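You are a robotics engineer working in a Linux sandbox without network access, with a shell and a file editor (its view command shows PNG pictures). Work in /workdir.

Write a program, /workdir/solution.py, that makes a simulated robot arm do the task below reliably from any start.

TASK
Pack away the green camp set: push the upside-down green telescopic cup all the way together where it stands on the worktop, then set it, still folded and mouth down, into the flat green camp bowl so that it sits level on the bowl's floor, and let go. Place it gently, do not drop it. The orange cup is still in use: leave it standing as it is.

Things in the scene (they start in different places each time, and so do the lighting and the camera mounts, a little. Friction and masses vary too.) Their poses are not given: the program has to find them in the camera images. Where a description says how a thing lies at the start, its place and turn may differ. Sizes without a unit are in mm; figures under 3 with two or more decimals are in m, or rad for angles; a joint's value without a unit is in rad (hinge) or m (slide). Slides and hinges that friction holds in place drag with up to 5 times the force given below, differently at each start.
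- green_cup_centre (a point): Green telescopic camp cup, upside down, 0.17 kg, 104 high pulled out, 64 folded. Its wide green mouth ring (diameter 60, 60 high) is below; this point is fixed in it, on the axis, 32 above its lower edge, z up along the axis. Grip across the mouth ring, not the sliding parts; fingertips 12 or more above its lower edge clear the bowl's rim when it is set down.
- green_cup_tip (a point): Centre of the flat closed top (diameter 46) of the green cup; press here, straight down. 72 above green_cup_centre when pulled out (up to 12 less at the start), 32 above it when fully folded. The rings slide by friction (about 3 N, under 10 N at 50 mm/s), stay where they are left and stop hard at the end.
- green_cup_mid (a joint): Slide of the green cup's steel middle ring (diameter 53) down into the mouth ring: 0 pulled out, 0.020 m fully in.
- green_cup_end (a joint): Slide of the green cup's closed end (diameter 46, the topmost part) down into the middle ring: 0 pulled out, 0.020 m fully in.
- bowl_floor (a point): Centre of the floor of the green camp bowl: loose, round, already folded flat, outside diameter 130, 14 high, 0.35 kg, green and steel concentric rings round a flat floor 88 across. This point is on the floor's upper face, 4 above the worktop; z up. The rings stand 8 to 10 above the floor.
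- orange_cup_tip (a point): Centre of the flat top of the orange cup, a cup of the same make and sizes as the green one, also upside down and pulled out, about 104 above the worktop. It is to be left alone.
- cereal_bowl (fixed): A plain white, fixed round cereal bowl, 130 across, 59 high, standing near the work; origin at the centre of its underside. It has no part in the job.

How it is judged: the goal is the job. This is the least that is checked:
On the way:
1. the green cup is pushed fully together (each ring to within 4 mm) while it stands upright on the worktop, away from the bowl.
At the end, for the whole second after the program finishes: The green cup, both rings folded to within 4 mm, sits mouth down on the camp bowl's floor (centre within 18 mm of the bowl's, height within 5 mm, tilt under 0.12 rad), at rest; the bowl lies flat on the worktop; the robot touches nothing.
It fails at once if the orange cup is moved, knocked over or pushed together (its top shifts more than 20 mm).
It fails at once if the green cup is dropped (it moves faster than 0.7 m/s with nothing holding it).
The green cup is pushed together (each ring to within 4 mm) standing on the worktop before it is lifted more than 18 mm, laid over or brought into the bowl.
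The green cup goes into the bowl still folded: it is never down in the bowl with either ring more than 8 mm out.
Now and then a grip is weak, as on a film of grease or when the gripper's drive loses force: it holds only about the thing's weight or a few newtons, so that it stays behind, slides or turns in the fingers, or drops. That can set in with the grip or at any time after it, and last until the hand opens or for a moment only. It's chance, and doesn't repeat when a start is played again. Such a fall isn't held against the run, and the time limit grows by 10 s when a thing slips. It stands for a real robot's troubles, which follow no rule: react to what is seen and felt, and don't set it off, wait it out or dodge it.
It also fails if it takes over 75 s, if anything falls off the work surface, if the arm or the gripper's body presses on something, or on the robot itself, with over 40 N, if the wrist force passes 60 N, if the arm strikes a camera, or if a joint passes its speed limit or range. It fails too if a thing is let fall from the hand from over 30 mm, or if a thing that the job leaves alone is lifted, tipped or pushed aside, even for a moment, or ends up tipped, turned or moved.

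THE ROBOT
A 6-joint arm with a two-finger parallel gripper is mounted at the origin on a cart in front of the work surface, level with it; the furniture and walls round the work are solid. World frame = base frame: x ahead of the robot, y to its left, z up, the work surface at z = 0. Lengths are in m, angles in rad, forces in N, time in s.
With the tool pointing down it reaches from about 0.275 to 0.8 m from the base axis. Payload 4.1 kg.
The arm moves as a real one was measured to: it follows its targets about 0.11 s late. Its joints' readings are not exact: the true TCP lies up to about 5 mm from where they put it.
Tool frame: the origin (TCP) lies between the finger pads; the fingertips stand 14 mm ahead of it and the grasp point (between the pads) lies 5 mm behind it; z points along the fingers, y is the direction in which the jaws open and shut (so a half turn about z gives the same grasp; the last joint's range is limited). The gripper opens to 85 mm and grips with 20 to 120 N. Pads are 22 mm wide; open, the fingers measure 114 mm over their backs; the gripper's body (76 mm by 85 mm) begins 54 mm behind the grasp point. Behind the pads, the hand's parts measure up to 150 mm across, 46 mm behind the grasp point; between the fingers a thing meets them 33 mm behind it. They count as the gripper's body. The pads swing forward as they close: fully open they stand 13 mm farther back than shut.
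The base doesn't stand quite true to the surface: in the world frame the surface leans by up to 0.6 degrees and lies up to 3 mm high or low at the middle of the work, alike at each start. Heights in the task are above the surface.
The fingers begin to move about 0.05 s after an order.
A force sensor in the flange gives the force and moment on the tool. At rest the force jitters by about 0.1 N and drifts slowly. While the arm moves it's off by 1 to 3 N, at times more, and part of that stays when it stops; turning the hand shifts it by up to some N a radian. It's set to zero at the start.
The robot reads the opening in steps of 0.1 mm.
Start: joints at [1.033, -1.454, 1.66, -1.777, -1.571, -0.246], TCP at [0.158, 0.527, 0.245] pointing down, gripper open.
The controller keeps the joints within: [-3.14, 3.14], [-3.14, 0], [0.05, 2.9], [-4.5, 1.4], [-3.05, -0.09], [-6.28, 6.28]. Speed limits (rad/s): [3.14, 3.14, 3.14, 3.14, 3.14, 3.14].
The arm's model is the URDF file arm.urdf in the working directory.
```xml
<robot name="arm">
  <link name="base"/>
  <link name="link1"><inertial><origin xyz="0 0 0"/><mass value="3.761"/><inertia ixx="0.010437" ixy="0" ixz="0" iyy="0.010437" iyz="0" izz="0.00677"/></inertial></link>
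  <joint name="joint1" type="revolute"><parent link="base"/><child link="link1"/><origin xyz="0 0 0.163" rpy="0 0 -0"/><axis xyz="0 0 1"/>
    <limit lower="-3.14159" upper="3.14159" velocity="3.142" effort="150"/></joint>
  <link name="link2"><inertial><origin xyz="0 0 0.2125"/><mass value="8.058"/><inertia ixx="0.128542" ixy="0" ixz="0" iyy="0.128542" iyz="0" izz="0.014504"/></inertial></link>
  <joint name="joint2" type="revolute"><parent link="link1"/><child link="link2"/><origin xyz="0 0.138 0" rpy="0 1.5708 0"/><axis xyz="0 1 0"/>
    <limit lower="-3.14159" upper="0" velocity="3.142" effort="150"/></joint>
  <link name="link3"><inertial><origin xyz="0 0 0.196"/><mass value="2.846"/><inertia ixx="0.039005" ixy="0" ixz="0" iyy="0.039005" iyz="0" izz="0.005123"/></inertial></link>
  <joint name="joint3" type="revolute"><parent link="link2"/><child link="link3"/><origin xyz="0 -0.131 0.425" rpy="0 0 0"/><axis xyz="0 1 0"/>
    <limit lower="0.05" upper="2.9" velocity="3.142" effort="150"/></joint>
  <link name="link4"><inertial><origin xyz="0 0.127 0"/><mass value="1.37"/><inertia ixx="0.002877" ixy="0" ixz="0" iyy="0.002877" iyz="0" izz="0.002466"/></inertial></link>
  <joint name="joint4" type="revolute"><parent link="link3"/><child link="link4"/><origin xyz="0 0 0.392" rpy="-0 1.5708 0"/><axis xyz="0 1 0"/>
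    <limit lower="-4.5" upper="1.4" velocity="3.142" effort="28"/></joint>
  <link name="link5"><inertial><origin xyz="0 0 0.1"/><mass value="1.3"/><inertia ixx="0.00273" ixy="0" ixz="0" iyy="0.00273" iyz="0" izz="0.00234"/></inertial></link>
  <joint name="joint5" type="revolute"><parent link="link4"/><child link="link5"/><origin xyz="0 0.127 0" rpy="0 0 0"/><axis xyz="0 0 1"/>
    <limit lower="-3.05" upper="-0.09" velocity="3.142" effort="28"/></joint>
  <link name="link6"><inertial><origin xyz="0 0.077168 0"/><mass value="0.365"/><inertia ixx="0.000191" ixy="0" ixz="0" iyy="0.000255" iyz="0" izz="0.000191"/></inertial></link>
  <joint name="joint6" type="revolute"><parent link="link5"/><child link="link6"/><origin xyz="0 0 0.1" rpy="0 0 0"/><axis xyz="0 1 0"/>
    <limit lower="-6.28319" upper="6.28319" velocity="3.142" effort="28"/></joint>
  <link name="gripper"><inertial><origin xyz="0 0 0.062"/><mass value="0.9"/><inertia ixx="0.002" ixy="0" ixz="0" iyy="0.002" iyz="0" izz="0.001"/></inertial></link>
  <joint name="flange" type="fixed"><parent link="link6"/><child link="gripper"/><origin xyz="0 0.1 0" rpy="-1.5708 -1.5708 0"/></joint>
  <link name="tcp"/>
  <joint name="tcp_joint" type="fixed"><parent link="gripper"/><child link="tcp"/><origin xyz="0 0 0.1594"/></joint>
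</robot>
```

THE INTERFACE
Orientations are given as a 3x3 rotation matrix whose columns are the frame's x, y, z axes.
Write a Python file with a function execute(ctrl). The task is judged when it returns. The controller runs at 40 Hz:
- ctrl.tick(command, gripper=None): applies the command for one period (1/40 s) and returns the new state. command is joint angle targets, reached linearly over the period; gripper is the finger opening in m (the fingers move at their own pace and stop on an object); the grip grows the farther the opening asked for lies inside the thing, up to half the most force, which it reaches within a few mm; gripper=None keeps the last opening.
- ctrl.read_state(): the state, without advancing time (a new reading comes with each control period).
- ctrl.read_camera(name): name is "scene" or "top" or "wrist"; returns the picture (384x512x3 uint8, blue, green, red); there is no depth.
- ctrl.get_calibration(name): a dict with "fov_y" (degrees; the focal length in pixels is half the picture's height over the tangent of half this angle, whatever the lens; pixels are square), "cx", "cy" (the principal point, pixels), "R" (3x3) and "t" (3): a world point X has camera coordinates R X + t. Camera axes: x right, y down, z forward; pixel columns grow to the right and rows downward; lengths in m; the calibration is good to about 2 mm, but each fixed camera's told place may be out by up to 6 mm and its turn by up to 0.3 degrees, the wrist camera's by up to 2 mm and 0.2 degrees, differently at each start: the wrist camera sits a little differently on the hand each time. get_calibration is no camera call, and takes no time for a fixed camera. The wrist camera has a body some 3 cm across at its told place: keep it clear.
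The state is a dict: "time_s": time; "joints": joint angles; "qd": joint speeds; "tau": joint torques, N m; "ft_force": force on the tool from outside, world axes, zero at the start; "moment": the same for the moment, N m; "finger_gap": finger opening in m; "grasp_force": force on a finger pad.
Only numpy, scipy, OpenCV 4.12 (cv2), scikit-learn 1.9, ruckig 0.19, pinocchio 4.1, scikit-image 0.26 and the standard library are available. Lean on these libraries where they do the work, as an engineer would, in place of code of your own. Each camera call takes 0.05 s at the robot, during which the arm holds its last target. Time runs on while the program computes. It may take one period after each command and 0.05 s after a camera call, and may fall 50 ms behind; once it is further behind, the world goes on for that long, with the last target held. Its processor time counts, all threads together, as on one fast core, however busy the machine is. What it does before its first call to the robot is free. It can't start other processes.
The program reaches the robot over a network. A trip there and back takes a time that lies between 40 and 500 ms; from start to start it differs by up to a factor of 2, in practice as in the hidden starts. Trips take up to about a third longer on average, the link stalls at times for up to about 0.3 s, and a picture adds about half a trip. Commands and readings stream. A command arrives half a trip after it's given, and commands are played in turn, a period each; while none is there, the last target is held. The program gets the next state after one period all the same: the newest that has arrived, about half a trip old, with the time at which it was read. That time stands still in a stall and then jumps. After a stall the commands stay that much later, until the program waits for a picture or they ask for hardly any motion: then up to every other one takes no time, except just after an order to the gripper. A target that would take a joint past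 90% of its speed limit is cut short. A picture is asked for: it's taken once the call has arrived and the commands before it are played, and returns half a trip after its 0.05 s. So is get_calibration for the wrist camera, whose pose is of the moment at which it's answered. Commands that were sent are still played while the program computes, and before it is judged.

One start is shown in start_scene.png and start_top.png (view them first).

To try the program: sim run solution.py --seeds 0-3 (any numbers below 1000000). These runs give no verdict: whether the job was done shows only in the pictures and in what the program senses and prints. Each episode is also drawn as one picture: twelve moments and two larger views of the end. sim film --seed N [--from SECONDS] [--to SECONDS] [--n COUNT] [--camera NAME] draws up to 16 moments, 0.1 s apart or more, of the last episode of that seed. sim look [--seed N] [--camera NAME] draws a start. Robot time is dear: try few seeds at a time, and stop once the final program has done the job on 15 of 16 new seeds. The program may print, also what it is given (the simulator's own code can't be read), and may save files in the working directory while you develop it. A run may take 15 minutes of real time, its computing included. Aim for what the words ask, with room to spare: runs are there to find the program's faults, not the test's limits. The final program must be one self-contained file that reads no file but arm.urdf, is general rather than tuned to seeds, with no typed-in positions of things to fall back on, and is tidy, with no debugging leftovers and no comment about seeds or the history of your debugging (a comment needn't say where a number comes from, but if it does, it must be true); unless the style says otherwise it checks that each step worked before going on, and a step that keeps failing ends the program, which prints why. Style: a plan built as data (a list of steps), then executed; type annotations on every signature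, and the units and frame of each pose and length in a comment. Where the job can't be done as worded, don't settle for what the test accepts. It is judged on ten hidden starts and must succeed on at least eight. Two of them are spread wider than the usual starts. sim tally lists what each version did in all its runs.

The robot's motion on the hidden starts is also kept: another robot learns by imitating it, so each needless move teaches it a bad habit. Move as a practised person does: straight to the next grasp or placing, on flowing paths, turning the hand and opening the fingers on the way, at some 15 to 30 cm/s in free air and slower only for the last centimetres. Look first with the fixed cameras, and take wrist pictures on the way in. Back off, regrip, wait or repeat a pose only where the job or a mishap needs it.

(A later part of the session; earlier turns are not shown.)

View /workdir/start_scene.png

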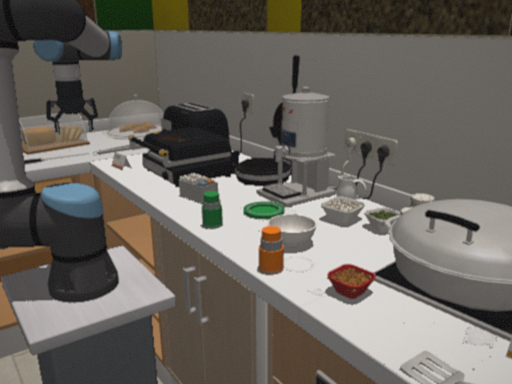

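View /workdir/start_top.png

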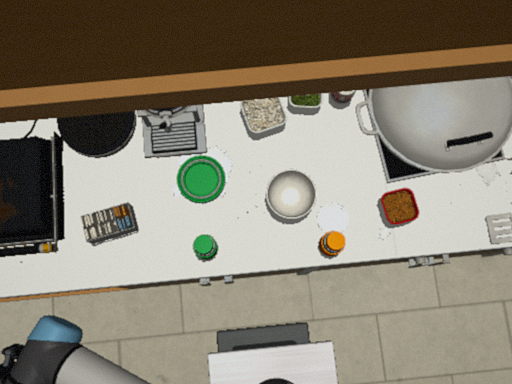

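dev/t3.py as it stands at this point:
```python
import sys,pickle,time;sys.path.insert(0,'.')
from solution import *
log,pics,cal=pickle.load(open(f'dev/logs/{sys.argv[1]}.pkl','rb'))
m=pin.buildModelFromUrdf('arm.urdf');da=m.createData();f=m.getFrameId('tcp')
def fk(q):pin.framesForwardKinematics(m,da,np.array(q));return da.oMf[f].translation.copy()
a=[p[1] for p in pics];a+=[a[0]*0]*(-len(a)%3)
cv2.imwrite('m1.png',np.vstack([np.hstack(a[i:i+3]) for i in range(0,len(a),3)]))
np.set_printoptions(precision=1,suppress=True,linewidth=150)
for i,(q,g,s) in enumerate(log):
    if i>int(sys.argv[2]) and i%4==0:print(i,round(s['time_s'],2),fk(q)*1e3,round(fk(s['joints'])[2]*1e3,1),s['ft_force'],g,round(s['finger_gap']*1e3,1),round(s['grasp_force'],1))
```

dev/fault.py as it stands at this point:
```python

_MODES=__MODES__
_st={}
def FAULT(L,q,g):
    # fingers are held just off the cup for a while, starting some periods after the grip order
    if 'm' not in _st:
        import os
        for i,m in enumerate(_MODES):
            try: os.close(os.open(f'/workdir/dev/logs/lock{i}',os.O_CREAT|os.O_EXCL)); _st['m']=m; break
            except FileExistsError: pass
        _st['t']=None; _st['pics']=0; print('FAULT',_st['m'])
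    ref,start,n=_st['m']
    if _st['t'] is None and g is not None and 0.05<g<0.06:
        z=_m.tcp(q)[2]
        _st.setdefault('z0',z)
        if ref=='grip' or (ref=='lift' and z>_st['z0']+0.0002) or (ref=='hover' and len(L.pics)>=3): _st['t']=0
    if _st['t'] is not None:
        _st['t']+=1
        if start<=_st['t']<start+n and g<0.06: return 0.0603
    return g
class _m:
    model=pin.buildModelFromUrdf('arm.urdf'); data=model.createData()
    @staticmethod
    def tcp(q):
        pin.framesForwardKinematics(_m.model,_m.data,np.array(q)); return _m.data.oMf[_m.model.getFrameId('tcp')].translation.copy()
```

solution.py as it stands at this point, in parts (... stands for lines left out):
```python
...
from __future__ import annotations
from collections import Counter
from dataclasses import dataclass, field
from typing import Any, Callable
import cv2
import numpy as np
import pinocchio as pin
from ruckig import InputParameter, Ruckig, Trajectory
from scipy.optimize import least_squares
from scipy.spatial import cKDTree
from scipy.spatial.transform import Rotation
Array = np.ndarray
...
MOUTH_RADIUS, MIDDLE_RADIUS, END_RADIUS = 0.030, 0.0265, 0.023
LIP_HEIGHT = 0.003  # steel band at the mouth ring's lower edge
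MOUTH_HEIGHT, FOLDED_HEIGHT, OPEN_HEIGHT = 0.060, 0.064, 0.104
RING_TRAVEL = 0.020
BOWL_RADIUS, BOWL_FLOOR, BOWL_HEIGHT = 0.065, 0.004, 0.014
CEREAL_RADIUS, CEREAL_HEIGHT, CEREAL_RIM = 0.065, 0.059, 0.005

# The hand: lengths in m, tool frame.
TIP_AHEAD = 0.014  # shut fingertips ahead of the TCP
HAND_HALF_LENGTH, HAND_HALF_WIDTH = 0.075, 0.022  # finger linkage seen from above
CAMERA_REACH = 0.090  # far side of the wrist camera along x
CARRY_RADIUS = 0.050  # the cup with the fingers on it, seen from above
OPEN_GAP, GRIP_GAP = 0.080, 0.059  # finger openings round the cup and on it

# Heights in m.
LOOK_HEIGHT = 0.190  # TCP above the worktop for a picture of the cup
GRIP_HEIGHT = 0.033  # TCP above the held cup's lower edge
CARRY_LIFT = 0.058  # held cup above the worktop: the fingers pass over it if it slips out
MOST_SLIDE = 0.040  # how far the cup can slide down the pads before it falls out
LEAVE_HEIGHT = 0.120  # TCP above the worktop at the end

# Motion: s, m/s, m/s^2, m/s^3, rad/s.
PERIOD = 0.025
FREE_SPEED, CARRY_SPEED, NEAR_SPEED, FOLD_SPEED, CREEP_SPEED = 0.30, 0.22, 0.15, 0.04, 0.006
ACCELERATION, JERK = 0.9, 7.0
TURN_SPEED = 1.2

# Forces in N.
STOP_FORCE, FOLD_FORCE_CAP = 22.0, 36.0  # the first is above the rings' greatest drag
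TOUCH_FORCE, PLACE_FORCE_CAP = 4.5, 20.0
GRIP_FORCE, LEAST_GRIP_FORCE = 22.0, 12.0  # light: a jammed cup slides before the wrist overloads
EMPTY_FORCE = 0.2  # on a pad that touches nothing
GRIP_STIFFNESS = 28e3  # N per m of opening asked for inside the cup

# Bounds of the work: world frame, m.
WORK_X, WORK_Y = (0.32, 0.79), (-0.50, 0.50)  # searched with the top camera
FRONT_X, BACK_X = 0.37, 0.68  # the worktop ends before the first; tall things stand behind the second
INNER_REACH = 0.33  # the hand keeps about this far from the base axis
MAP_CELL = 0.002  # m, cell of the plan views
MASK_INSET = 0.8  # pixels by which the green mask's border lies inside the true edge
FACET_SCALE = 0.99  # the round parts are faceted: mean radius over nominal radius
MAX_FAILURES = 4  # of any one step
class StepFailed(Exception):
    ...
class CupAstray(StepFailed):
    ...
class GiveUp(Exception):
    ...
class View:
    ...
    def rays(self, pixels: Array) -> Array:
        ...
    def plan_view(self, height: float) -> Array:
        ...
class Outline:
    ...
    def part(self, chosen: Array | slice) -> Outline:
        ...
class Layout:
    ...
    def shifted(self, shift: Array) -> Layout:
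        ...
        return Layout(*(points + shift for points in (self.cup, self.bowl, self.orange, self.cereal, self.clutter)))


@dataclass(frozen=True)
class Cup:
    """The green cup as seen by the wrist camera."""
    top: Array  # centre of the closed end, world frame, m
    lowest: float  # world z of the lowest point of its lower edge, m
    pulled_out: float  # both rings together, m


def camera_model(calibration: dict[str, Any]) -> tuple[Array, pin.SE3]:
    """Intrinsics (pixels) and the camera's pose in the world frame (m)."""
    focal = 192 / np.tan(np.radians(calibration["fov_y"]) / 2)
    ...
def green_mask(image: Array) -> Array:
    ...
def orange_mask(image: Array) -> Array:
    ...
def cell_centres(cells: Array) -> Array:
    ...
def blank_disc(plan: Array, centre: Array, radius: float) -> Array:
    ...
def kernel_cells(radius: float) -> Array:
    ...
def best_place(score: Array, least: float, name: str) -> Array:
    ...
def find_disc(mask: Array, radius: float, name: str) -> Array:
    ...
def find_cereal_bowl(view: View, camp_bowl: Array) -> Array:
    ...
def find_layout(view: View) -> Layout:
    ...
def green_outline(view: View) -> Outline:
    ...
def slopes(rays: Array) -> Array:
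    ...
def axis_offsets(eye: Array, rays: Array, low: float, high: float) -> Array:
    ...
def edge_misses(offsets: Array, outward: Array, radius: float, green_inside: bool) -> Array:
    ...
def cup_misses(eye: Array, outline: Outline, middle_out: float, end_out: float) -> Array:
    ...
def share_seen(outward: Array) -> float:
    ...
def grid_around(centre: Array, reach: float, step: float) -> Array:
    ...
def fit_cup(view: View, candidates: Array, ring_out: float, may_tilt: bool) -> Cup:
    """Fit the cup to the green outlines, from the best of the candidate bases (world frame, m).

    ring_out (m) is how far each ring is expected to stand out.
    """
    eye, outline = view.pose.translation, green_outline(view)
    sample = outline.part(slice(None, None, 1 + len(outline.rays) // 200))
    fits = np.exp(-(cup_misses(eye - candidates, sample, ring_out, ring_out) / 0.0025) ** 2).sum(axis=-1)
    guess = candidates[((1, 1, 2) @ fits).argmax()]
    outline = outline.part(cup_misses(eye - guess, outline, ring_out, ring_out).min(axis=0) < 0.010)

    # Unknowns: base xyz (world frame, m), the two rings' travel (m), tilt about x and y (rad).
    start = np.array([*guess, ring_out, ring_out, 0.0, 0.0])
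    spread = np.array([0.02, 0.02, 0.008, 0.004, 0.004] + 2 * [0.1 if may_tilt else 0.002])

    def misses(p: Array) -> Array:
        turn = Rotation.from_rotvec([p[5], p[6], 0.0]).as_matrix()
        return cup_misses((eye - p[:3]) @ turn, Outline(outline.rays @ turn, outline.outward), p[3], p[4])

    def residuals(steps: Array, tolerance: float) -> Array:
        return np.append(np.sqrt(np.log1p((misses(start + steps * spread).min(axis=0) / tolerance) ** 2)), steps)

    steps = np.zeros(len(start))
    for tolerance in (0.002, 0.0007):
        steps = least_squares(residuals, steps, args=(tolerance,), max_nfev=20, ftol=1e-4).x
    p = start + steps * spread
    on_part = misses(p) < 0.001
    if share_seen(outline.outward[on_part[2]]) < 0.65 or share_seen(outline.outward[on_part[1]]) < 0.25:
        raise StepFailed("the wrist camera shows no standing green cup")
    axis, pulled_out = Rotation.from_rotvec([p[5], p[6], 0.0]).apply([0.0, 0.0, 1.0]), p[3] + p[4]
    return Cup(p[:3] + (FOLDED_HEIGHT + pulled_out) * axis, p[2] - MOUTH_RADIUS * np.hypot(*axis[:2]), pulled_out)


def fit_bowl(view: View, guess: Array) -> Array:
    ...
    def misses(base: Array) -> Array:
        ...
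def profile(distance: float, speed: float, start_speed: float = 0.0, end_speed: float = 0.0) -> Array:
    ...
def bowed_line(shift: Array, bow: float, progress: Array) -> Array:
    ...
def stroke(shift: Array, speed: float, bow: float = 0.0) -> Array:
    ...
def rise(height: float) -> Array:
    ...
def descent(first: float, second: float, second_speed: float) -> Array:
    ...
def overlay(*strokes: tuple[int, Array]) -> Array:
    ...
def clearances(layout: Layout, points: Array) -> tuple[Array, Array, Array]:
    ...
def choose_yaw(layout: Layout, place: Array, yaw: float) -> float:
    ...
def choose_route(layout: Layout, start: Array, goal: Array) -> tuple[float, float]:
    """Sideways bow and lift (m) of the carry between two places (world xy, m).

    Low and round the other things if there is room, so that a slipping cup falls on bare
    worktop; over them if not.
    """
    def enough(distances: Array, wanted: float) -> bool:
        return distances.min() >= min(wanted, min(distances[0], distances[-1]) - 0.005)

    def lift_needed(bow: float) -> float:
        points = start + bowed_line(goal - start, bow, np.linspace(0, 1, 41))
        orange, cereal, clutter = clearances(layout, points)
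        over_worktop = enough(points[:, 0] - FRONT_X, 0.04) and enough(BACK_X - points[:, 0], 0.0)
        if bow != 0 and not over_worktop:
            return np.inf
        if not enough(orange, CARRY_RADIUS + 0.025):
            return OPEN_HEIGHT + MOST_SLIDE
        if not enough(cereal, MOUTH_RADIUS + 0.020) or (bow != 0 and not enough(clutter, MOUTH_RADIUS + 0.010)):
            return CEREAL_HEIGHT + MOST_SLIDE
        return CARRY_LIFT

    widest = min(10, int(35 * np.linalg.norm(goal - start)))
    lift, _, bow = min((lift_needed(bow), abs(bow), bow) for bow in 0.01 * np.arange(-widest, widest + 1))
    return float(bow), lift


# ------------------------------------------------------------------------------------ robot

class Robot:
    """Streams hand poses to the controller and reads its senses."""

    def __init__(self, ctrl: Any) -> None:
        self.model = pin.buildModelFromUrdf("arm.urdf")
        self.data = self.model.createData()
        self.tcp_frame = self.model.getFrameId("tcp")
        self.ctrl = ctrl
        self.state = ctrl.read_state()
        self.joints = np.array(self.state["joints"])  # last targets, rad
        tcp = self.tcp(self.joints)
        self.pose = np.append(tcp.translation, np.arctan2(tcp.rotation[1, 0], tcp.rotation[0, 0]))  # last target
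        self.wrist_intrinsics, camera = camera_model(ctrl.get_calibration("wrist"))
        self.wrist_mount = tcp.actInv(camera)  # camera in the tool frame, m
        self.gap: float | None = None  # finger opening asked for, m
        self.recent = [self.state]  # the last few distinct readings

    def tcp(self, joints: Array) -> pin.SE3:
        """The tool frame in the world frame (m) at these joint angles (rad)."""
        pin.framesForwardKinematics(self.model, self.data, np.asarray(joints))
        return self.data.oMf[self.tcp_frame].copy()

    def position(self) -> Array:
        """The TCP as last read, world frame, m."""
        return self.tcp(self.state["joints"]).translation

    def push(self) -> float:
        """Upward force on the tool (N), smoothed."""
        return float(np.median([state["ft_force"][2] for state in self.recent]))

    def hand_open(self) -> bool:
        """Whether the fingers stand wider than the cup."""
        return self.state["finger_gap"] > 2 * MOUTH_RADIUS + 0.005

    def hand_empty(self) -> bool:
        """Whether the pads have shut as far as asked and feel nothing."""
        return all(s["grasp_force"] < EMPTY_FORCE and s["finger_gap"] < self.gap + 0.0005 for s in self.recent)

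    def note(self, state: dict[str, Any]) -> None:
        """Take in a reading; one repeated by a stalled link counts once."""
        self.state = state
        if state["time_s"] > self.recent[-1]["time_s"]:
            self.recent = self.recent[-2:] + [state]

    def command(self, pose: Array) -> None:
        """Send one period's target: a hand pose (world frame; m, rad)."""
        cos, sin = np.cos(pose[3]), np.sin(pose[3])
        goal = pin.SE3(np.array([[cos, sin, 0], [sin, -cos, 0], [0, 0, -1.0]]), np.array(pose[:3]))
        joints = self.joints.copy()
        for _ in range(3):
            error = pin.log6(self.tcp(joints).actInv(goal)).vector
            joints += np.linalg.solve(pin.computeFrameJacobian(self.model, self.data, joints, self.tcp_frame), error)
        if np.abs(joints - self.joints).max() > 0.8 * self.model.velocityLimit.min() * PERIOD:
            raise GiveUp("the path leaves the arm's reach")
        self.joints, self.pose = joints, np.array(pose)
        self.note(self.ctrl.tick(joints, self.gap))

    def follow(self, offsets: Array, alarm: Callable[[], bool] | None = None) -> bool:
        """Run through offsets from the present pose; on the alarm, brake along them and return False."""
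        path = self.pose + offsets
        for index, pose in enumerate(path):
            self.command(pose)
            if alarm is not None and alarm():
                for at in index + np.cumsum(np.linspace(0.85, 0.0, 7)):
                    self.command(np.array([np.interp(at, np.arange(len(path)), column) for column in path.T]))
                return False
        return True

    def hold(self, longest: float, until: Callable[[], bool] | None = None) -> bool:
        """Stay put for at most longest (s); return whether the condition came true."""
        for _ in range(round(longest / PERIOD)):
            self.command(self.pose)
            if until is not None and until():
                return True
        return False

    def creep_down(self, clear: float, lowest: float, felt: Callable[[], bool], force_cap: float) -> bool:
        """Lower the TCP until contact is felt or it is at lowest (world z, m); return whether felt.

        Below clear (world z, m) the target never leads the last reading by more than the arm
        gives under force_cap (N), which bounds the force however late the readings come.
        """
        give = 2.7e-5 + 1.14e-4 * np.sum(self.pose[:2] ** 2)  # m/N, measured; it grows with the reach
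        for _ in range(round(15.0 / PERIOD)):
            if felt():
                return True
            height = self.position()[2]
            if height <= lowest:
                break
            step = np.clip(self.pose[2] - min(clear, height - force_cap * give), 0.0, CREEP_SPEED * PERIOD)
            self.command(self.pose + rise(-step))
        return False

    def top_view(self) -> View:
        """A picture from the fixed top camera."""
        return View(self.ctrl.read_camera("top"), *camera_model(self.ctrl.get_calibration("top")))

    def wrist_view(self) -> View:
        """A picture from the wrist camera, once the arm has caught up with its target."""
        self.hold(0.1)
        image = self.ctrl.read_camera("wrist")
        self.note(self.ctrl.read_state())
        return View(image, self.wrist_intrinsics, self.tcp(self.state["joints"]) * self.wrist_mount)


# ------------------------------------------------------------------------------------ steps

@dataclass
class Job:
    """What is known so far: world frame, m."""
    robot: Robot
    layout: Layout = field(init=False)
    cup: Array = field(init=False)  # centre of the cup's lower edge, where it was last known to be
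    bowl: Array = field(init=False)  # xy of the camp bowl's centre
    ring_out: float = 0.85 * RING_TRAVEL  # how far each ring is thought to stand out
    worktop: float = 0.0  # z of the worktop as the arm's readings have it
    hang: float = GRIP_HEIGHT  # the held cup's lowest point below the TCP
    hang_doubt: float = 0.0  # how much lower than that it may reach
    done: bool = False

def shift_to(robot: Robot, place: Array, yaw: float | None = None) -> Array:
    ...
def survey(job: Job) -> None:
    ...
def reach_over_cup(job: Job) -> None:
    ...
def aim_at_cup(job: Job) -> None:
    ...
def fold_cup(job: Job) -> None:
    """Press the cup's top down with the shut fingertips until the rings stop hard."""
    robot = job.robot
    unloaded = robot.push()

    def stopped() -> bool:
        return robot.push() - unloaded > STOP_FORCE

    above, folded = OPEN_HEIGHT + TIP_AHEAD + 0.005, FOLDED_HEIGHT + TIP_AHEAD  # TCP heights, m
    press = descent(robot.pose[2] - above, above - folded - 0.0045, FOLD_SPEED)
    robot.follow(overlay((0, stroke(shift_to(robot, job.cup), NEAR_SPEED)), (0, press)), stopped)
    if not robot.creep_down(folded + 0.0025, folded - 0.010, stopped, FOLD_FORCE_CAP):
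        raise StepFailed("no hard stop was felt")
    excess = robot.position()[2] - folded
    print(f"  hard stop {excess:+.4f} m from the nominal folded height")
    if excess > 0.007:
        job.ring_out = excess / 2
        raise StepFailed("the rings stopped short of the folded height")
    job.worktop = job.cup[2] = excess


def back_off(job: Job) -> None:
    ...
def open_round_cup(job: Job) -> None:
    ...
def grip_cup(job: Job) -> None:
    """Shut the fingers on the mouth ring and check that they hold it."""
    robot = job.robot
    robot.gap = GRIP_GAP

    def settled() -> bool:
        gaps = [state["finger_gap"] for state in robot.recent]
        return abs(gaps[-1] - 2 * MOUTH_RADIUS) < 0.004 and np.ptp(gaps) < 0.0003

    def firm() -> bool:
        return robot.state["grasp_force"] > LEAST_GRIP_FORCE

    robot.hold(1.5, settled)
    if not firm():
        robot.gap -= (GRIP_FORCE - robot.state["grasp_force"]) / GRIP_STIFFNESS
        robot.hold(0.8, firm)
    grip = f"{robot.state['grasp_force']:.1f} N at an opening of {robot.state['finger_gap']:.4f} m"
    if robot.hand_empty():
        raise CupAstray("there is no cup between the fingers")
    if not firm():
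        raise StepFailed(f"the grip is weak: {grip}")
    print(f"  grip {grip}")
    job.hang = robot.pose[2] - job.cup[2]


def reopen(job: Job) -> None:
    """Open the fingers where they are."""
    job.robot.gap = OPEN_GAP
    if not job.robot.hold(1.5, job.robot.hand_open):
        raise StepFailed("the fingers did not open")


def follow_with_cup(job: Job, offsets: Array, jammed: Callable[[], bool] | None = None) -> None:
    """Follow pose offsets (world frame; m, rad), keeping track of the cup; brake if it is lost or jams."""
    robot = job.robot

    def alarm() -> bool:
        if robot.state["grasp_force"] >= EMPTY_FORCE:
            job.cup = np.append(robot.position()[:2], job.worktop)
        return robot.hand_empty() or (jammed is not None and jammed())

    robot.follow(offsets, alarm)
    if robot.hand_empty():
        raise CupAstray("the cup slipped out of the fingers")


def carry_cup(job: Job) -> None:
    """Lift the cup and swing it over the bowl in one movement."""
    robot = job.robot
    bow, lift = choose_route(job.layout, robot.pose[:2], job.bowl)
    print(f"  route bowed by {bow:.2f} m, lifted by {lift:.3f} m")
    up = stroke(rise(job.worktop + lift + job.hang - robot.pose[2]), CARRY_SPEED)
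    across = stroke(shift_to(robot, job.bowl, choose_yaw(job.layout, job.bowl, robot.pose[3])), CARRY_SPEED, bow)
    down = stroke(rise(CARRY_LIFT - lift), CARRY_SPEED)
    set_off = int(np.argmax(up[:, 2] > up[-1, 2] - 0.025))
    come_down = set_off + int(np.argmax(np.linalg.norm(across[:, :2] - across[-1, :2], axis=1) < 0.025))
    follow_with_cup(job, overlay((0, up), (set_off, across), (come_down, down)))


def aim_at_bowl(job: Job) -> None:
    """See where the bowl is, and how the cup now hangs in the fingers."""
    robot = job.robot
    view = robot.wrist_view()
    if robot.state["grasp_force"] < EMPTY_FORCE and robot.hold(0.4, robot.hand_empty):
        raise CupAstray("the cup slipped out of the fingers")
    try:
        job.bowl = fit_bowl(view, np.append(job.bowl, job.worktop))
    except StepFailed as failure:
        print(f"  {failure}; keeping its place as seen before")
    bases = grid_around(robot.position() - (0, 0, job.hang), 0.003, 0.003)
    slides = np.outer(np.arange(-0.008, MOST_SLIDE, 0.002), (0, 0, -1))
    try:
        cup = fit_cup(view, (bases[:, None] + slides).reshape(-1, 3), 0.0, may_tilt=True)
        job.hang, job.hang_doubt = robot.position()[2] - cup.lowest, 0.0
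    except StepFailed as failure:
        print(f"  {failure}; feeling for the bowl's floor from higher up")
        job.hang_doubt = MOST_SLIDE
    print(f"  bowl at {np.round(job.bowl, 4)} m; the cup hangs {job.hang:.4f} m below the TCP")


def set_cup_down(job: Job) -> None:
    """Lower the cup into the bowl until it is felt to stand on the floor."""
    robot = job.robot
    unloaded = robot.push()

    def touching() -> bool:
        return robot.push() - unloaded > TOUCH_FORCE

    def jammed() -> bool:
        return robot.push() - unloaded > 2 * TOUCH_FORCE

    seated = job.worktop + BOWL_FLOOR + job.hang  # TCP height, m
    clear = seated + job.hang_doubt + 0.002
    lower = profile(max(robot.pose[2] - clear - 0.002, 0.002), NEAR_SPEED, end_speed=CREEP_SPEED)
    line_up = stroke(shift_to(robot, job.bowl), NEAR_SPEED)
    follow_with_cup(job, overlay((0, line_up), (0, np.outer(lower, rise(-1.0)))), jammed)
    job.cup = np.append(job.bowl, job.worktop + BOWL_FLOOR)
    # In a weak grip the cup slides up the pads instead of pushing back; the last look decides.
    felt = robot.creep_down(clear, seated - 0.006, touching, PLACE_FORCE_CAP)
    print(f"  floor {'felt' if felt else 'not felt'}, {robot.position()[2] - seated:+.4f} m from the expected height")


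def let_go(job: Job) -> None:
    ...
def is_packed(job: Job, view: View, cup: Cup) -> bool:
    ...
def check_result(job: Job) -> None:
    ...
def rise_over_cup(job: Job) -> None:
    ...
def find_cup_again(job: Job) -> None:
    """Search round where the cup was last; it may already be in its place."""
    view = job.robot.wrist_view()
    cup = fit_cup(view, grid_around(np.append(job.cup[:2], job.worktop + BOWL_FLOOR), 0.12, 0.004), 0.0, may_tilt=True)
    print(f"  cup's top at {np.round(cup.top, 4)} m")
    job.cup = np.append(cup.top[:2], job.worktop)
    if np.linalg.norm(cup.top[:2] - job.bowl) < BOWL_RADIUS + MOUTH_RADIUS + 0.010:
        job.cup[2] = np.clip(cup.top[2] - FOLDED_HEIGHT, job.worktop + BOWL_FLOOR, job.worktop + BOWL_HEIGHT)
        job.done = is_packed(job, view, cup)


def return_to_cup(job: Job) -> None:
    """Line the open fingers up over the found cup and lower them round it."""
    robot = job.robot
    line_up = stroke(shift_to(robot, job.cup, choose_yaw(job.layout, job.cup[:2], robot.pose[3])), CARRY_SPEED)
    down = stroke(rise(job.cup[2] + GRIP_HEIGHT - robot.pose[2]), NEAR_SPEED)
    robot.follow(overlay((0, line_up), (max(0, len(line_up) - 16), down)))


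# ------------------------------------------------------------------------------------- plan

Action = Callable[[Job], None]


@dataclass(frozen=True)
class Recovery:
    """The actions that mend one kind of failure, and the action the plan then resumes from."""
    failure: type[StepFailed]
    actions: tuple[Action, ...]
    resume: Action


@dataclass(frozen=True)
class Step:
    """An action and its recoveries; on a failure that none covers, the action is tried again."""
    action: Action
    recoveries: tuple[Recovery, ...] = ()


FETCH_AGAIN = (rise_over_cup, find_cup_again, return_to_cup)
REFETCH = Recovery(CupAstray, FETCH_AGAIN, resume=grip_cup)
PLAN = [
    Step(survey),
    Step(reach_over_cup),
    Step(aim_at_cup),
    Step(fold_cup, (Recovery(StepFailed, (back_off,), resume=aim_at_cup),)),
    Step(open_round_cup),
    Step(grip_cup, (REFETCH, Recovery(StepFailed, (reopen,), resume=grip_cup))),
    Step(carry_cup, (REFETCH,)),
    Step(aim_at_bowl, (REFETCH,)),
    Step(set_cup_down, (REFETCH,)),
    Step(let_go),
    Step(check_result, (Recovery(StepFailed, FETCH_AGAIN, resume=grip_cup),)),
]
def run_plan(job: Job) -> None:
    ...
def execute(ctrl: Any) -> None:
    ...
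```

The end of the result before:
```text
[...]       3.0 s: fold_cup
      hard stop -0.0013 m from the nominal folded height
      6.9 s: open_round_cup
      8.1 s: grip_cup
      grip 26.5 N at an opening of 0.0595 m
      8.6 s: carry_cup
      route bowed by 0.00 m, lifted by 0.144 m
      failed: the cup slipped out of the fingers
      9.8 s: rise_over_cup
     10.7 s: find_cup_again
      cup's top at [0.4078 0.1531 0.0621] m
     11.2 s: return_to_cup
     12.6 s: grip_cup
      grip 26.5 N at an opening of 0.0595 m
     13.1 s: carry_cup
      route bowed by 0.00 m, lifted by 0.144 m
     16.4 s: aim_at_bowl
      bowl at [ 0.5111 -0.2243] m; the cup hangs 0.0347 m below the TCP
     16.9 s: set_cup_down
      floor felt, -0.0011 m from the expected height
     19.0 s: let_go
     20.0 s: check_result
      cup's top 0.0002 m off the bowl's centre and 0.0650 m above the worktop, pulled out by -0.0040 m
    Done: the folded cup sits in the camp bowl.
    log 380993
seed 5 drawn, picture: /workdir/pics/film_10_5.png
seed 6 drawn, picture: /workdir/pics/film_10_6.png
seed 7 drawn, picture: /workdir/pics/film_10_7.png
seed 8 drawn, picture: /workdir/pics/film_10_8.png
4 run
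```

```bash
cd /workdir; python - <<'E'
s=open('dev/fault.py').read()
s=s.replace("or (ref=='hover'","or (isinstance(ref,float) and 'goal' in _st and np.linalg.norm(_m.tcp(q)[:2]-_st['goal'])<ref) or (ref=='hover'")
s+='''
_cr=choose_route
def choose_route(l,a,b):
    _st['goal']=b.copy(); return _cr(l,a,b)
'''
open('dev/fault.py','w').write(s)
s=open('solution.py').read()
s=s.replace("clear = seated + job.hang_doubt + 0.002","clear = seated + job.hang_doubt + 0.0012")
open('solution.py','w').write(s)
E
f(){ rm -f dev/logs/lock*; (cat solution.py dev/wrap.py; sed "s/__MODES__/$1/" dev/fault.py) > dev/runf.py; sim run dev/runf.py --seeds $2 | grep -v '^ *[0-9.]* s: \(survey\|reach\|aim_at_cup\|fold\|open_r\)'; }
f "[('hover',1,4),(0.065,1,10),(0.05,1,10)]" 9-11; f "[(0.2,1,10)]" 18
```

```text
seed 9: ran (22.94 s, 0.17 s of it while the program computed)
  peaks (forces smoothed over 0.04 s; joint_speed as a share of its limit): {'wrist_N': 30.23, 'joint_speed': 0.22}
  printed:
    FAULT (0.065, 1, 10)
      cup's top at [ 0.5587 -0.0342  0.1005] m, pulled out by 0.0383 m
      hard stop -0.0004 m from the nominal folded height
      9.4 s: grip_cup
      grip 26.1 N at an opening of 0.0594 m
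     10.0 s: carry_cup
      route bowed by 0.00 m, lifted by 0.058 m
     11.4 s: aim_at_bowl
      failed: the cup slipped out of the fingers
     12.1 s: rise_over_cup
     13.4 s: find_cup_again
      cup's top at [0.5309 0.0643 0.0751] m
      cup's top 0.0570 m off the bowl's centre and 0.0755 m above the worktop, pulled out by -0.0009 m
     14.0 s: return_to_cup
     15.5 s: grip_cup
      grip 27.0 N at an opening of 0.0595 m
     16.1 s: carry_cup
      route bowed by 0.00 m, lifted by 0.058 m
     17.0 s: aim_at_bowl
      bowl at [0.5161 0.1196] m; the cup hangs 0.0323 m below the TCP
     17.6 s: set_cup_down
      floor felt, -0.0004 m from the expected height
     19.8 s: let_go
     20.8 s: check_result
      cup's top 0.0014 m off the bowl's centre and 0.0656 m above the worktop, pulled out by -0.0030 m
    Done: the folded cup sits in the camp bowl.
    log 456637
seed 10: ran (27.87 s, 0.28 s of it while the program computed)
  peaks (forces smoothed over 0.04 s; joint_speed as a share of its limit): {'wrist_N': 31.91, 'joint_speed': 0.4}
  printed:
    FAULT (0.05, 1, 10)
      cup's top at [0.4081 0.1972 0.0959] m, pulled out by 0.0354 m
      hard stop -0.0011 m from the nominal folded height
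      8.0 s: grip_cup
      grip 26.6 N at an opening of 0.0595 m
      8.5 s: carry_cup
      route bowed by 0.00 m, lifted by 0.058 m
     10.5 s: aim_at_bowl
      failed: the cup slipped out of the fingers
     11.0 s: rise_over_cup
     12.0 s: find_cup_again
      cup's top at [0.592  0.1892 0.0829] m
      cup's top 0.0173 m off the bowl's centre and 0.0840 m above the worktop, pulled out by -0.0040 m
     12.5 s: return_to_cup
     13.9 s: grip_cup
      grip 22.9 N at an opening of 0.0594 m
     14.4 s: carry_cup
      route bowed by 0.00 m, lifted by 0.058 m
     15.1 s: aim_at_bowl
      bowl at [0.6093 0.1878] m; the cup hangs 0.0446 m below the TCP
     15.6 s: set_cup_down
      floor felt, -0.0012 m from the expected height
     17.4 s: let_go
     18.3 s: check_result
      cup's top 0.0076 m off the bowl's centre and 0.0679 m above the worktop, pulled out by -0.0009 m
      failed: the cup is not in the middle of the bowl
     18.8 s: rise_over_cup
     19.6 s: find_cup_again
      cup's top at [0.6164 0.185  0.0654] m
      cup's top 0.0075 m off the bowl's centre and 0.0665 m above the worktop, pulled out by -0.0022 m
     20.1 s: return_to_cup
     21.6 s: grip_cup
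      grip 26.7 N at an opening of 0.0595 m
     22.1 s: carry_cup
      route bowed by 0.00 m, lifted by 0.058 m
     22.7 s: aim_at_bowl
      bowl at [0.6088 0.1882] m; the cup hangs 0.0339 m below the TCP
     23.2 s: set_cup_down
      floor felt, -0.0008 m from the expected height
     24.9 s: let_go
     25.9 s: check_result
      cup's top 0.0015 m off the bowl's centre and 0.0682 m above the worktop, pulled out by -0.0021 m
    Done: the folded cup sits in the camp bowl.
    log 283436
seed 11: stopped at 12.22 s: the force at the wrist passed 60 N (12.22 s, 0.05 s of it while the program computed)
  peaks (forces smoothed over 0.04 s; joint_speed as a share of its limit): {'wrist_N': 61.83, 'joint_speed': 0.25}
  printed:
    FAULT ('hover', 1, 4)
      cup's top at [0.4238 0.0819 0.092 ] m, pulled out by 0.0311 m
      hard stop -0.0014 m from the nominal folded height
      8.9 s: grip_cup
      grip 26.4 N at an opening of 0.0595 m
      9.4 s: carry_cup
      route bowed by 0.00 m, lifted by 0.058 m
     10.9 s: aim_at_bowl
      bowl at [0.5933 0.1048] m; the cup hangs 0.0357 m below the TCP
     11.4 s: set_cup_down
    log 276216
seed 9 drawn, picture: /workdir/pics/film_13_9.png
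seed 10 drawn, picture: /workdir/pics/film_13_10.png
seed 11 drawn, picture: /workdir/pics/film_13_11.png
3 run
seed 18: stopped at 15.28 s: the force at the wrist passed 60 N (15.28 s, 0.08 s of it while the program computed)
  peaks (forces smoothed over 0.04 s; joint_speed as a share of its limit): {'wrist_N': 63.01, 'joint_speed': 0.32}
  printed:
    FAULT (0.2, 1, 10)
      cup's top at [ 0.3882 -0.1752  0.0945] m, pulled out by 0.0330 m
      hard stop -0.0024 m from the nominal folded height
      8.8 s: grip_cup
      grip 26.6 N at an opening of 0.0595 m
      9.3 s: carry_cup
      route bowed by 0.00 m, lifted by 0.099 m
      failed: the cup slipped out of the fingers
     11.6 s: rise_over_cup
     13.0 s: find_cup_again
      cup's top at [ 0.5409 -0.0012  0.0702] m
     13.4 s: return_to_cup
     15.1 s: grip_cup
    log 533950
seed 18 drawn, picture: /workdir/pics/film_14_18.png
1 run
```

View /workdir/pics/film_14_18.png

```bash
cd /workdir; sed -i 's/i%4==0/i%int(sys.argv[3])==0/' dev/t3.py; python dev/t3.py 276216 395 1 | tail -32; python dev/t3.py 283436 9999 1;cp m1.png m2.png; python dev/t3.py 533950 500 2 | tail -14
```

View /workdir/m2.png

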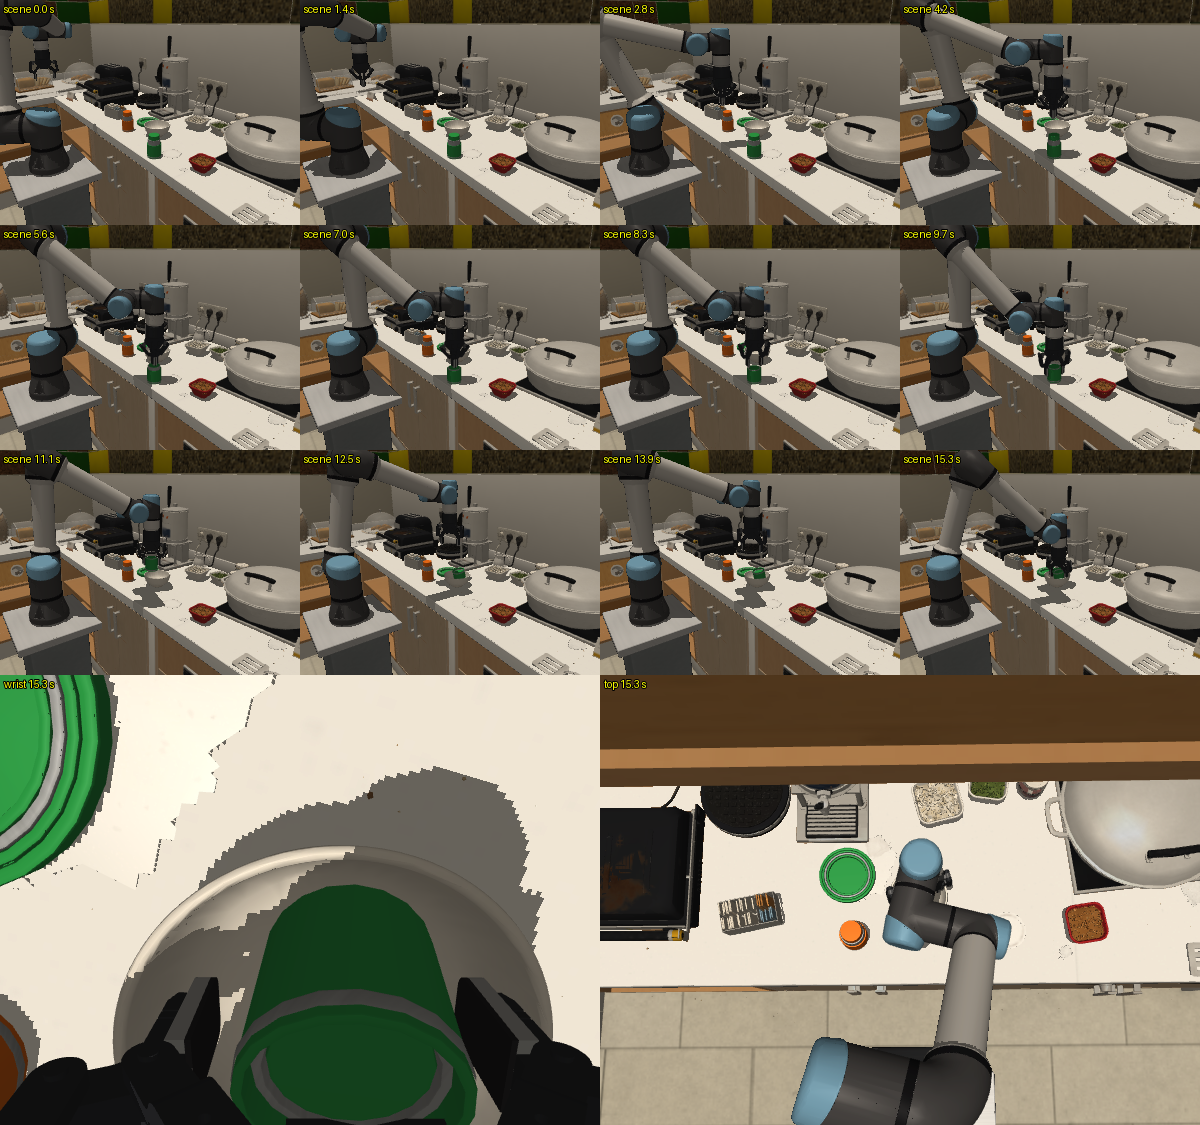

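```text
396 11.44 [595.8 105.9  89.6] 89.5 [-0.5 -0.  -1.9] 0.0603 59.4 26.8
397 11.47 [595.7 105.8  89.5] 89.5 [-0.6 -0.1 -1.9] 0.0603 59.4 26.8
398 11.49 [595.3 105.7  89.1] 89.5 [-0.5 -0.2 -1.5] 0.0603 59.4 26.8
399 11.52 [594.8 105.5  88.4] 89.5 [-0.4 -0.2 -1.6] 0.0603 59.4 26.8
400 11.54 [594.3 105.2  87.3] 89.5 [-0.7  0.  -1.6] 0.059 59.4 26.8
401 11.57 [593.8 105.   85.6] 89.5 [-0.7 -0.1 -1.5] 0.059 59.4 26.8
402 11.59 [593.4 104.9  83.3] 89.5 [-0.7 -0.4 -1.8] 0.059 59.4 26.8
403 11.62 [593.3 104.8  80.5] 89.5 [-0.4 -0.  -1.8] 0.059 59.4 26.8
404 11.64 [593.3 104.8  77.3] 89.5 [-0.5 -0.2 -1.6] 0.059 59.4 26.8
405 11.67 [593.3 104.8  73.8] 89.5 [-0.5 -0.1 -1.9] 0.059 59.4 26.8
406 11.69 [593.3 104.8  70.1] 89.5 [-0.4  0.  -1.6] 0.059 59.4 26.8
407 11.72 [593.3 104.8  66.3] 89.5 [-0.5 -0.1 -1.3] 0.059 59.4 26.8
408 11.74 [593.3 104.8  62.5] 89.5 [-0.3 -0.2 -1.8] 0.059 60.0 4.1
409 11.77 [593.3 104.8  58.7] 89.5 [-0.4 -0.2  0.1] 0.059 60.3 0.0
410 11.79 [593.3 104.8  55.2] 89.4 [-0.2 -0.2  0.4] 0.059 60.3 0.0
411 11.82 [593.3 104.8  51.9] 89.2 [-0.1 -0.1  0.5] 0.059 60.3 0.0
412 11.84 [593.3 104.8  48.9] 88.8 [  0.7  -0.2 -10.4] 0.059 59.4 6.3
413 11.87 [593.3 104.8  46.5] 87.8 [-1.3 -0.1 -0.7] 0.059 59.2 10.4
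414 11.89 [593.3 104.8  44.7] 86.8 [-0.8 -0.2 -0.5] 0.059 59.2 10.9
415 11.92 [593.3 104.8  43.3] 85.3 [-0.7  0.1 -0.2] 0.059 59.2 10.9
416 11.94 [593.3 104.8  42.5] 83.3 [-0.5  0.2 -0.3] 0.059 59.2 10.9
417 11.97 [593.3 104.8  42. ] 80.8 [-1.   0.3  0.1] 0.059 59.2 10.9
418 11.99 [593.3 104.8  41.7] 78.0 [-0.5  1.  -0.4] 0.059 59.2 10.9
419 12.02 [593.3 104.8  41.5] 74.9 [-0.2  0.3 -0.4] 0.059 59.2 10.9
420 12.04 [593.3 104.8  41.4] 71.5 [-0.9  0.4 -0.9] 0.059 59.2 10.9
421 12.07 [593.3 104.8  41.2] 68.0 [-1.7 -0.1  3. ] 0.059 59.2 11.4
534 14.52 [540.9  -1.2 102.7] 146.3 [2.6 0.9 0.8] 0.08 80.0 0.0
536 14.57 [540.9  -1.2  95.2] 138.8 [2.  1.5 0.7] 0.08 80.0 0.0
538 14.62 [540.9  -1.2  87.7] 131.2 [1.6 2.  0.2] 0.08 80.0 0.0
540 14.67 [540.9  -1.2  80.1] 123.7 [ 1.8  1.6 -0.5] 0.08 80.0 0.0
542 14.72 [540.9  -1.2  72.6] 116.2 [ 1.3  0.5 -0.5] 0.08 80.0 0.0
544 14.77 [540.9  -1.2  65. ] 108.6 [ 1.9  1.  -0.1] 0.08 80.0 0.0
546 14.82 [540.9  -1.2  57.5] 101.1 [2.  1.5 0.2] 0.08 80.0 0.0
548 14.87 [540.9  -1.2  49.9] 93.5 [2.2 1.9 0.9] 0.08 80.0 0.0
550 14.92 [540.9  -1.2  42.8] 86.0 [ 2.8  1.  -0.3] 0.08 80.0 0.0
552 14.97 [540.9  -1.2  36.8] 78.5 [2.2 1.  0.1] 0.08 80.0 0.0
554 15.02 [540.9  -1.2  32.9] 70.9 [ 1.5  1.2 -0.6] 0.08 80.0 0.0
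556 15.07 [540.9  -1.2  31.1] 63.4 [2.5 1.1 0.6] 0.08 80.0 0.0
558 15.12 [540.9  -1.2  30.6] 55.8 [2.5 1.5 0.4] 0.08 80.0 0.0
560 15.17 [540.9  -1.2  30.6] 48.5 [ 3.   1.1 -0.4] 0.059 80.0 0.0
```

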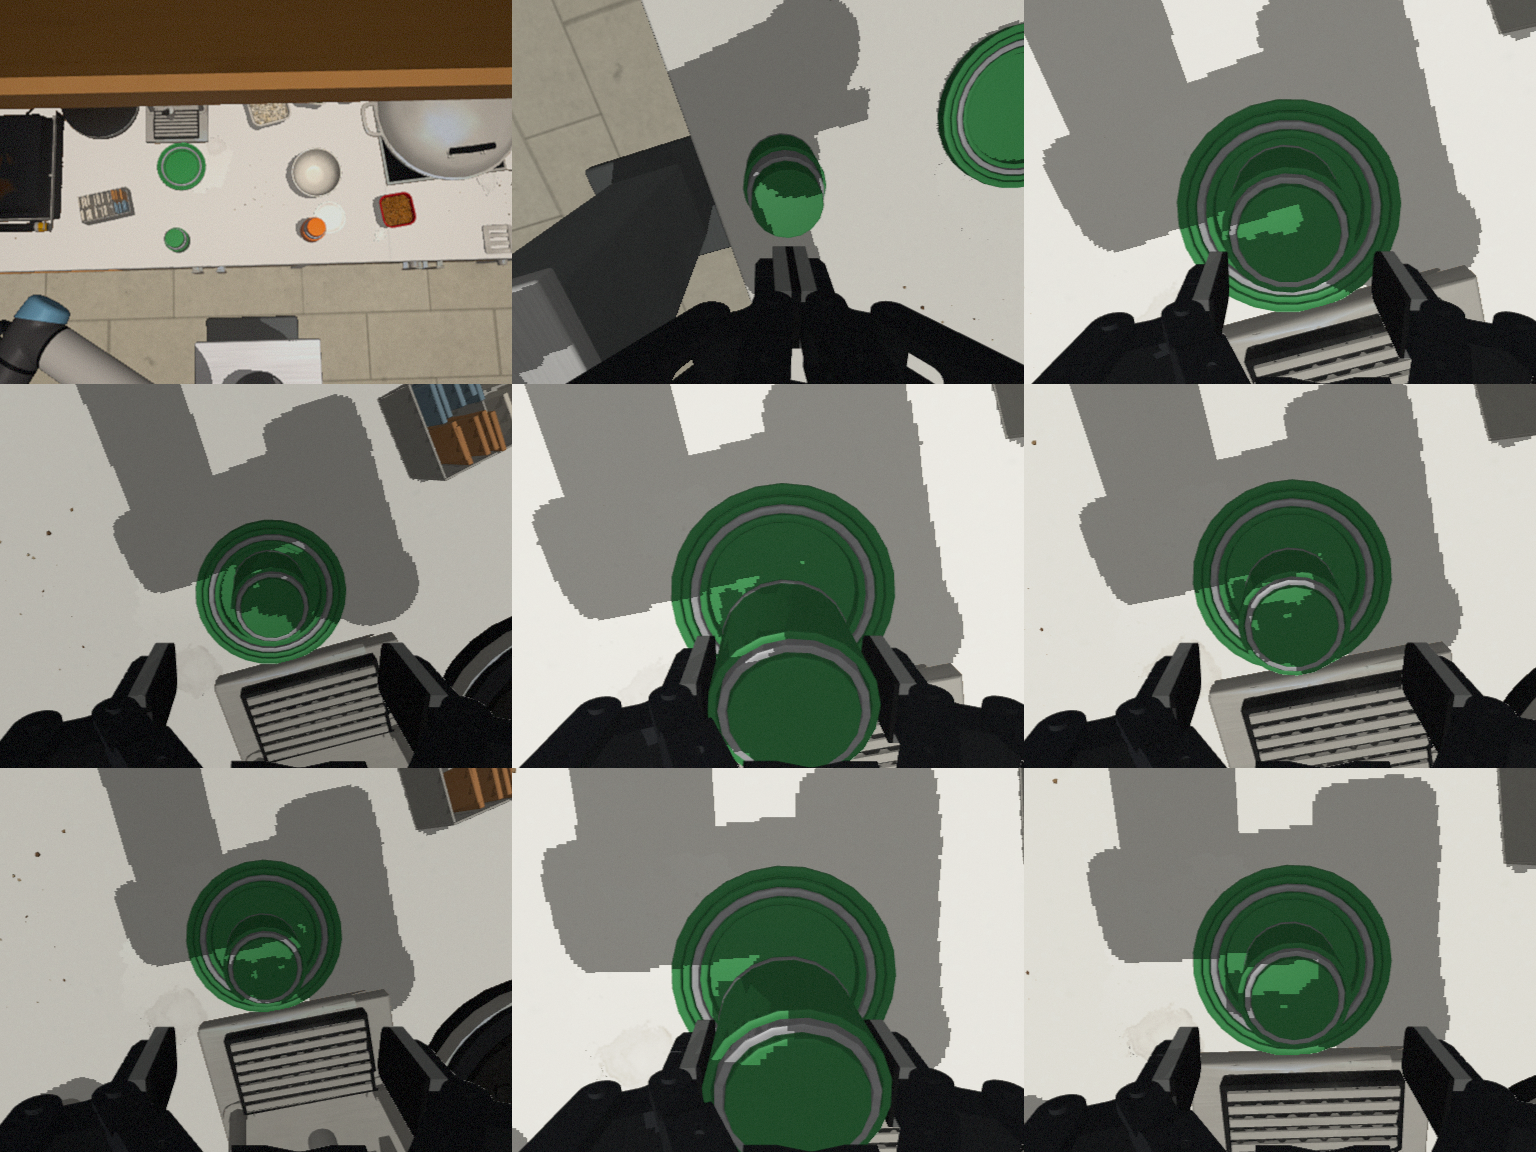

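```bash
cd /workdir; python - <<'E'
s=open('solution.py').read()
def R(a,b):
    global s
    assert s.count(a)==1,a
    s=s.replace(a,b)
R('''    lowest: float  # world z''','''    base: Array  # centre of the lower edge, world frame, m
    lowest: float  # world z''')
R('''    return Cup(p[:3] + (FOLDED_HEIGHT + pulled_out) * axis, p[2] - MOUTH_RADIUS * np.hypot(*axis[:2]), pulled_out)''',
'''    return Cup(top=p[:3] + (FOLDED_HEIGHT + pulled_out) * axis, base=p[:3],
               lowest=p[2] - MOUTH_RADIUS * np.hypot(*axis[:2]), pulled_out=pulled_out)''')
R('''    hang_doubt: float = 0.0  # how much lower than that it may reach
''','''    hang_doubt: float = 0.0  # how much lower than that it may reach
    swing: Array = field(init=False)  # xy from the TCP to the centre of the held cup's lower edge
''')
R("    job.hang = robot.pose[2] - job.cup[2]\n","    job.hang, job.swing = robot.pose[2] - job.cup[2], np.zeros(2)\n")
R('''        job.hang, job.hang_doubt = robot.position()[2] - cup.lowest, 0.0
''','''        job.hang, job.hang_doubt = robot.position()[2] - cup.lowest, 0.0
        job.swing = (cup.base - robot.position())[:2]
''')
R('''    unloaded = robot.push()

    def touching''','''    unloaded, grip = robot.push(), robot.state["grasp_force"]

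    def touching''')
R('''    def jammed() -> bool:
        return robot.push() - unloaded > 2 * TOUCH_FORCE
''','''    def grip_changed() -> bool:
        return abs(robot.state["grasp_force"] - grip) > 0.3 * grip + 2

    def disturbed() -> bool:
        return grip_changed() or robot.push() - unloaded > 2 * TOUCH_FORCE
''')
R('''NEAR_SPEED, end_speed=CREEP_SPEED)
    line_up = stroke(shift_to(robot, job.bowl), NEAR_SPEED)
    follow_with_cup(job, overlay((0, line_up), (0, np.outer(lower, rise(-1.0)))), jammed)
''','''PLACE_SPEED, end_speed=CREEP_SPEED)
    line_up = stroke(shift_to(robot, job.bowl - job.swing), NEAR_SPEED)
    finished = follow_with_cup(job, overlay((0, line_up), (0, np.outer(lower, rise(-1.0)))), disturbed)
    if not finished and not touching():
        raise StepFailed("the grip changed on the way down")
''')
R('''jammed: Callable[[], bool] | None = None) -> None:
    """Follow pose offsets (world frame; m, rad), keeping track of the cup; brake if it is lost or jams."""''',
'''disturbed: Callable[[], bool] | None = None) -> bool:
    """Follow pose offsets (world frame; m, rad), keeping track of the cup; return False if cut short."""''')
R("(jammed is not None and jammed())","(disturbed is not None and disturbed())")
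R('''    robot.follow(offsets, alarm)
    if robot.hand_empty():
        raise CupAstray("the cup slipped out of the fingers")
''','''    finished = robot.follow(offsets, alarm)
    if robot.hand_empty():
        raise CupAstray("the cup slipped out of the fingers")
    return finished
''')
R('''    follow_with_cup(job, overlay((0, up), (set_off, across), (come_down, down)))
''','''    if not follow_with_cup(job, overlay((0, up), (set_off, across), (come_down, down))):
        raise StepFailed("the grip let up for a moment")
''')
R("Step(set_cup_down, (REFETCH,)),","Step(set_cup_down, (REFETCH, Recovery(StepFailed, (), resume=aim_at_bowl))),")
R("FREE_SPEED, CARRY_SPEED, NEAR_SPEED, FOLD_SPEED, CREEP_SPEED = 0.30, 0.22, 0.15, 0.04, 0.006","FREE_SPEED, CARRY_SPEED, NEAR_SPEED = 0.30, 0.22, 0.15\nPLACE_SPEED, FOLD_SPEED, CREEP_SPEED = 0.09, 0.04, 0.006")
R('''    job.cup = np.append(cup.top[:2], job.worktop)
    if np''','''    if np.linalg.norm(cup.top[:2] - job.layout.cereal) < CEREAL_RADIUS + MOUTH_RADIUS / 2:
        raise GiveUp("the cup has fallen into the cereal bowl, where the fingers have no room")
    job.cup = np.append(cup.top[:2], job.worktop)
    if np''')
R("OPEN_GAP, GRIP_GAP = 0.080, 0.059 ","OPEN_GAP, GRIP_GAP = 0.080, 0.0592 ")
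R("GRIP_FORCE, LEAST_GRIP_FORCE = 22.0, 12.0  # light: a jammed cup slides before the wrist overloads","GRIP_FORCE, LEAST_GRIP_FORCE = 21.0, 12.0  # light, so that a cup that meets the floor early can slide")
open('solution.py','w').write(s)
E
f(){ rm -f dev/logs/lock*; (cat solution.py dev/wrap.py; sed "s/__MODES__/$1/" dev/fault.py) > dev/runf.py; sim run dev/runf.py --seeds $2 | grep -v '^ *[0-9.]* s: \(survey\|reach\|aim_at_cup\|fold\|open_r\)'; }
f "[('hover',1,3),('hover',12,3),('grip',1,70)]" 12-14
```

```text
seed 12: ran (18.32 s, 0.1 s of it while the program computed)
  peaks (forces smoothed over 0.04 s; joint_speed as a share of its limit): {'wrist_N': 30.38, 'joint_speed': 0.27}
  printed:
    FAULT ('hover', 1, 3)
      cup's top at [ 0.5257 -0.2592  0.0923] m, pulled out by 0.0312 m
      hard stop -0.0011 m from the nominal folded height
      9.9 s: grip_cup
      grip 21.2 N at an opening of 0.0595 m
     10.5 s: carry_cup
      route bowed by 0.00 m, lifted by 0.058 m
     11.8 s: aim_at_bowl
      bowl at [ 0.5125 -0.1143] m; the cup hangs 0.0339 m below the TCP
     12.4 s: set_cup_down
      failed: the grip changed on the way down
     13.0 s: aim_at_bowl
      bowl at [ 0.5127 -0.1149] m; the cup hangs 0.0444 m below the TCP
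     13.6 s: set_cup_down
      floor felt, -0.0003 m from the expected height
     15.3 s: let_go
     16.2 s: check_result
      cup's top 0.0020 m off the bowl's centre and 0.0683 m above the worktop, pulled out by -0.0022 m
    Done: the folded cup sits in the camp bowl.
    log 156237
seed 13: ran (16.16 s, 0.05 s of it while the program computed)
  peaks (forces smoothed over 0.04 s; joint_speed as a share of its limit): {'wrist_N': 48.52, 'joint_speed': 0.26}
  printed:
    FAULT ('hover', 12, 3)
      cup's top at [ 0.4356 -0.0112  0.0958] m, pulled out by 0.0347 m
      hard stop -0.0016 m from the nominal folded height
      8.9 s: grip_cup
      grip 21.0 N at an opening of 0.0595 m
      9.4 s: carry_cup
      route bowed by 0.00 m, lifted by 0.058 m
     11.2 s: aim_at_bowl
      bowl at [ 0.5266 -0.2446] m; the cup hangs 0.0342 m below the TCP
     11.8 s: set_cup_down
      failed: the grip changed on the way down
     12.5 s: aim_at_bowl
      bowl at [ 0.5259 -0.2441] m; the cup hangs 0.0443 m below the TCP
     13.0 s: set_cup_down
      floor felt, -0.0009 m from the expected height
     13.2 s: let_go
     14.2 s: check_result
      cup's top 0.0017 m off the bowl's centre and 0.0682 m above the worktop, pulled out by -0.0025 m
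    Done: the folded cup sits in the camp bowl.
    log 526177
seed 14: ran (18.38 s, 0.11 s of it while the program computed)
  peaks (forces smoothed over 0.04 s; joint_speed as a share of its limit): {'wrist_N': 32.07, 'joint_speed': 0.28}
  printed:
    FAULT ('grip', 1, 70)
      cup's top at [ 0.4262 -0.0771  0.09  ] m, pulled out by 0.0318 m
      hard stop -0.0018 m from the nominal folded height
      9.3 s: grip_cup
      failed: the grip is weak: 0.7 N at an opening of 0.0603 m
     10.7 s: reopen
     11.1 s: grip_cup
      grip 21.2 N at an opening of 0.0595 m
     11.6 s: carry_cup
      route bowed by 0.00 m, lifted by 0.058 m
     13.0 s: aim_at_bowl
      bowl at [ 0.5664 -0.0611] m; the cup hangs 0.0348 m below the TCP
     13.5 s: set_cup_down
      floor felt, +0.0001 m from the expected height
     15.3 s: let_go
     16.3 s: check_result
      cup's top 0.0017 m off the bowl's centre and 0.0678 m above the worktop, pulled out by -0.0020 m
    Done: the folded cup sits in the camp bowl.
    log 372375
seed 12 drawn, picture: /workdir/pics/film_17_12.png
seed 13 drawn, picture: /workdir/pics/film_17_13.png
seed 14 drawn, picture: /workdir/pics/film_17_14.png
3 run
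```

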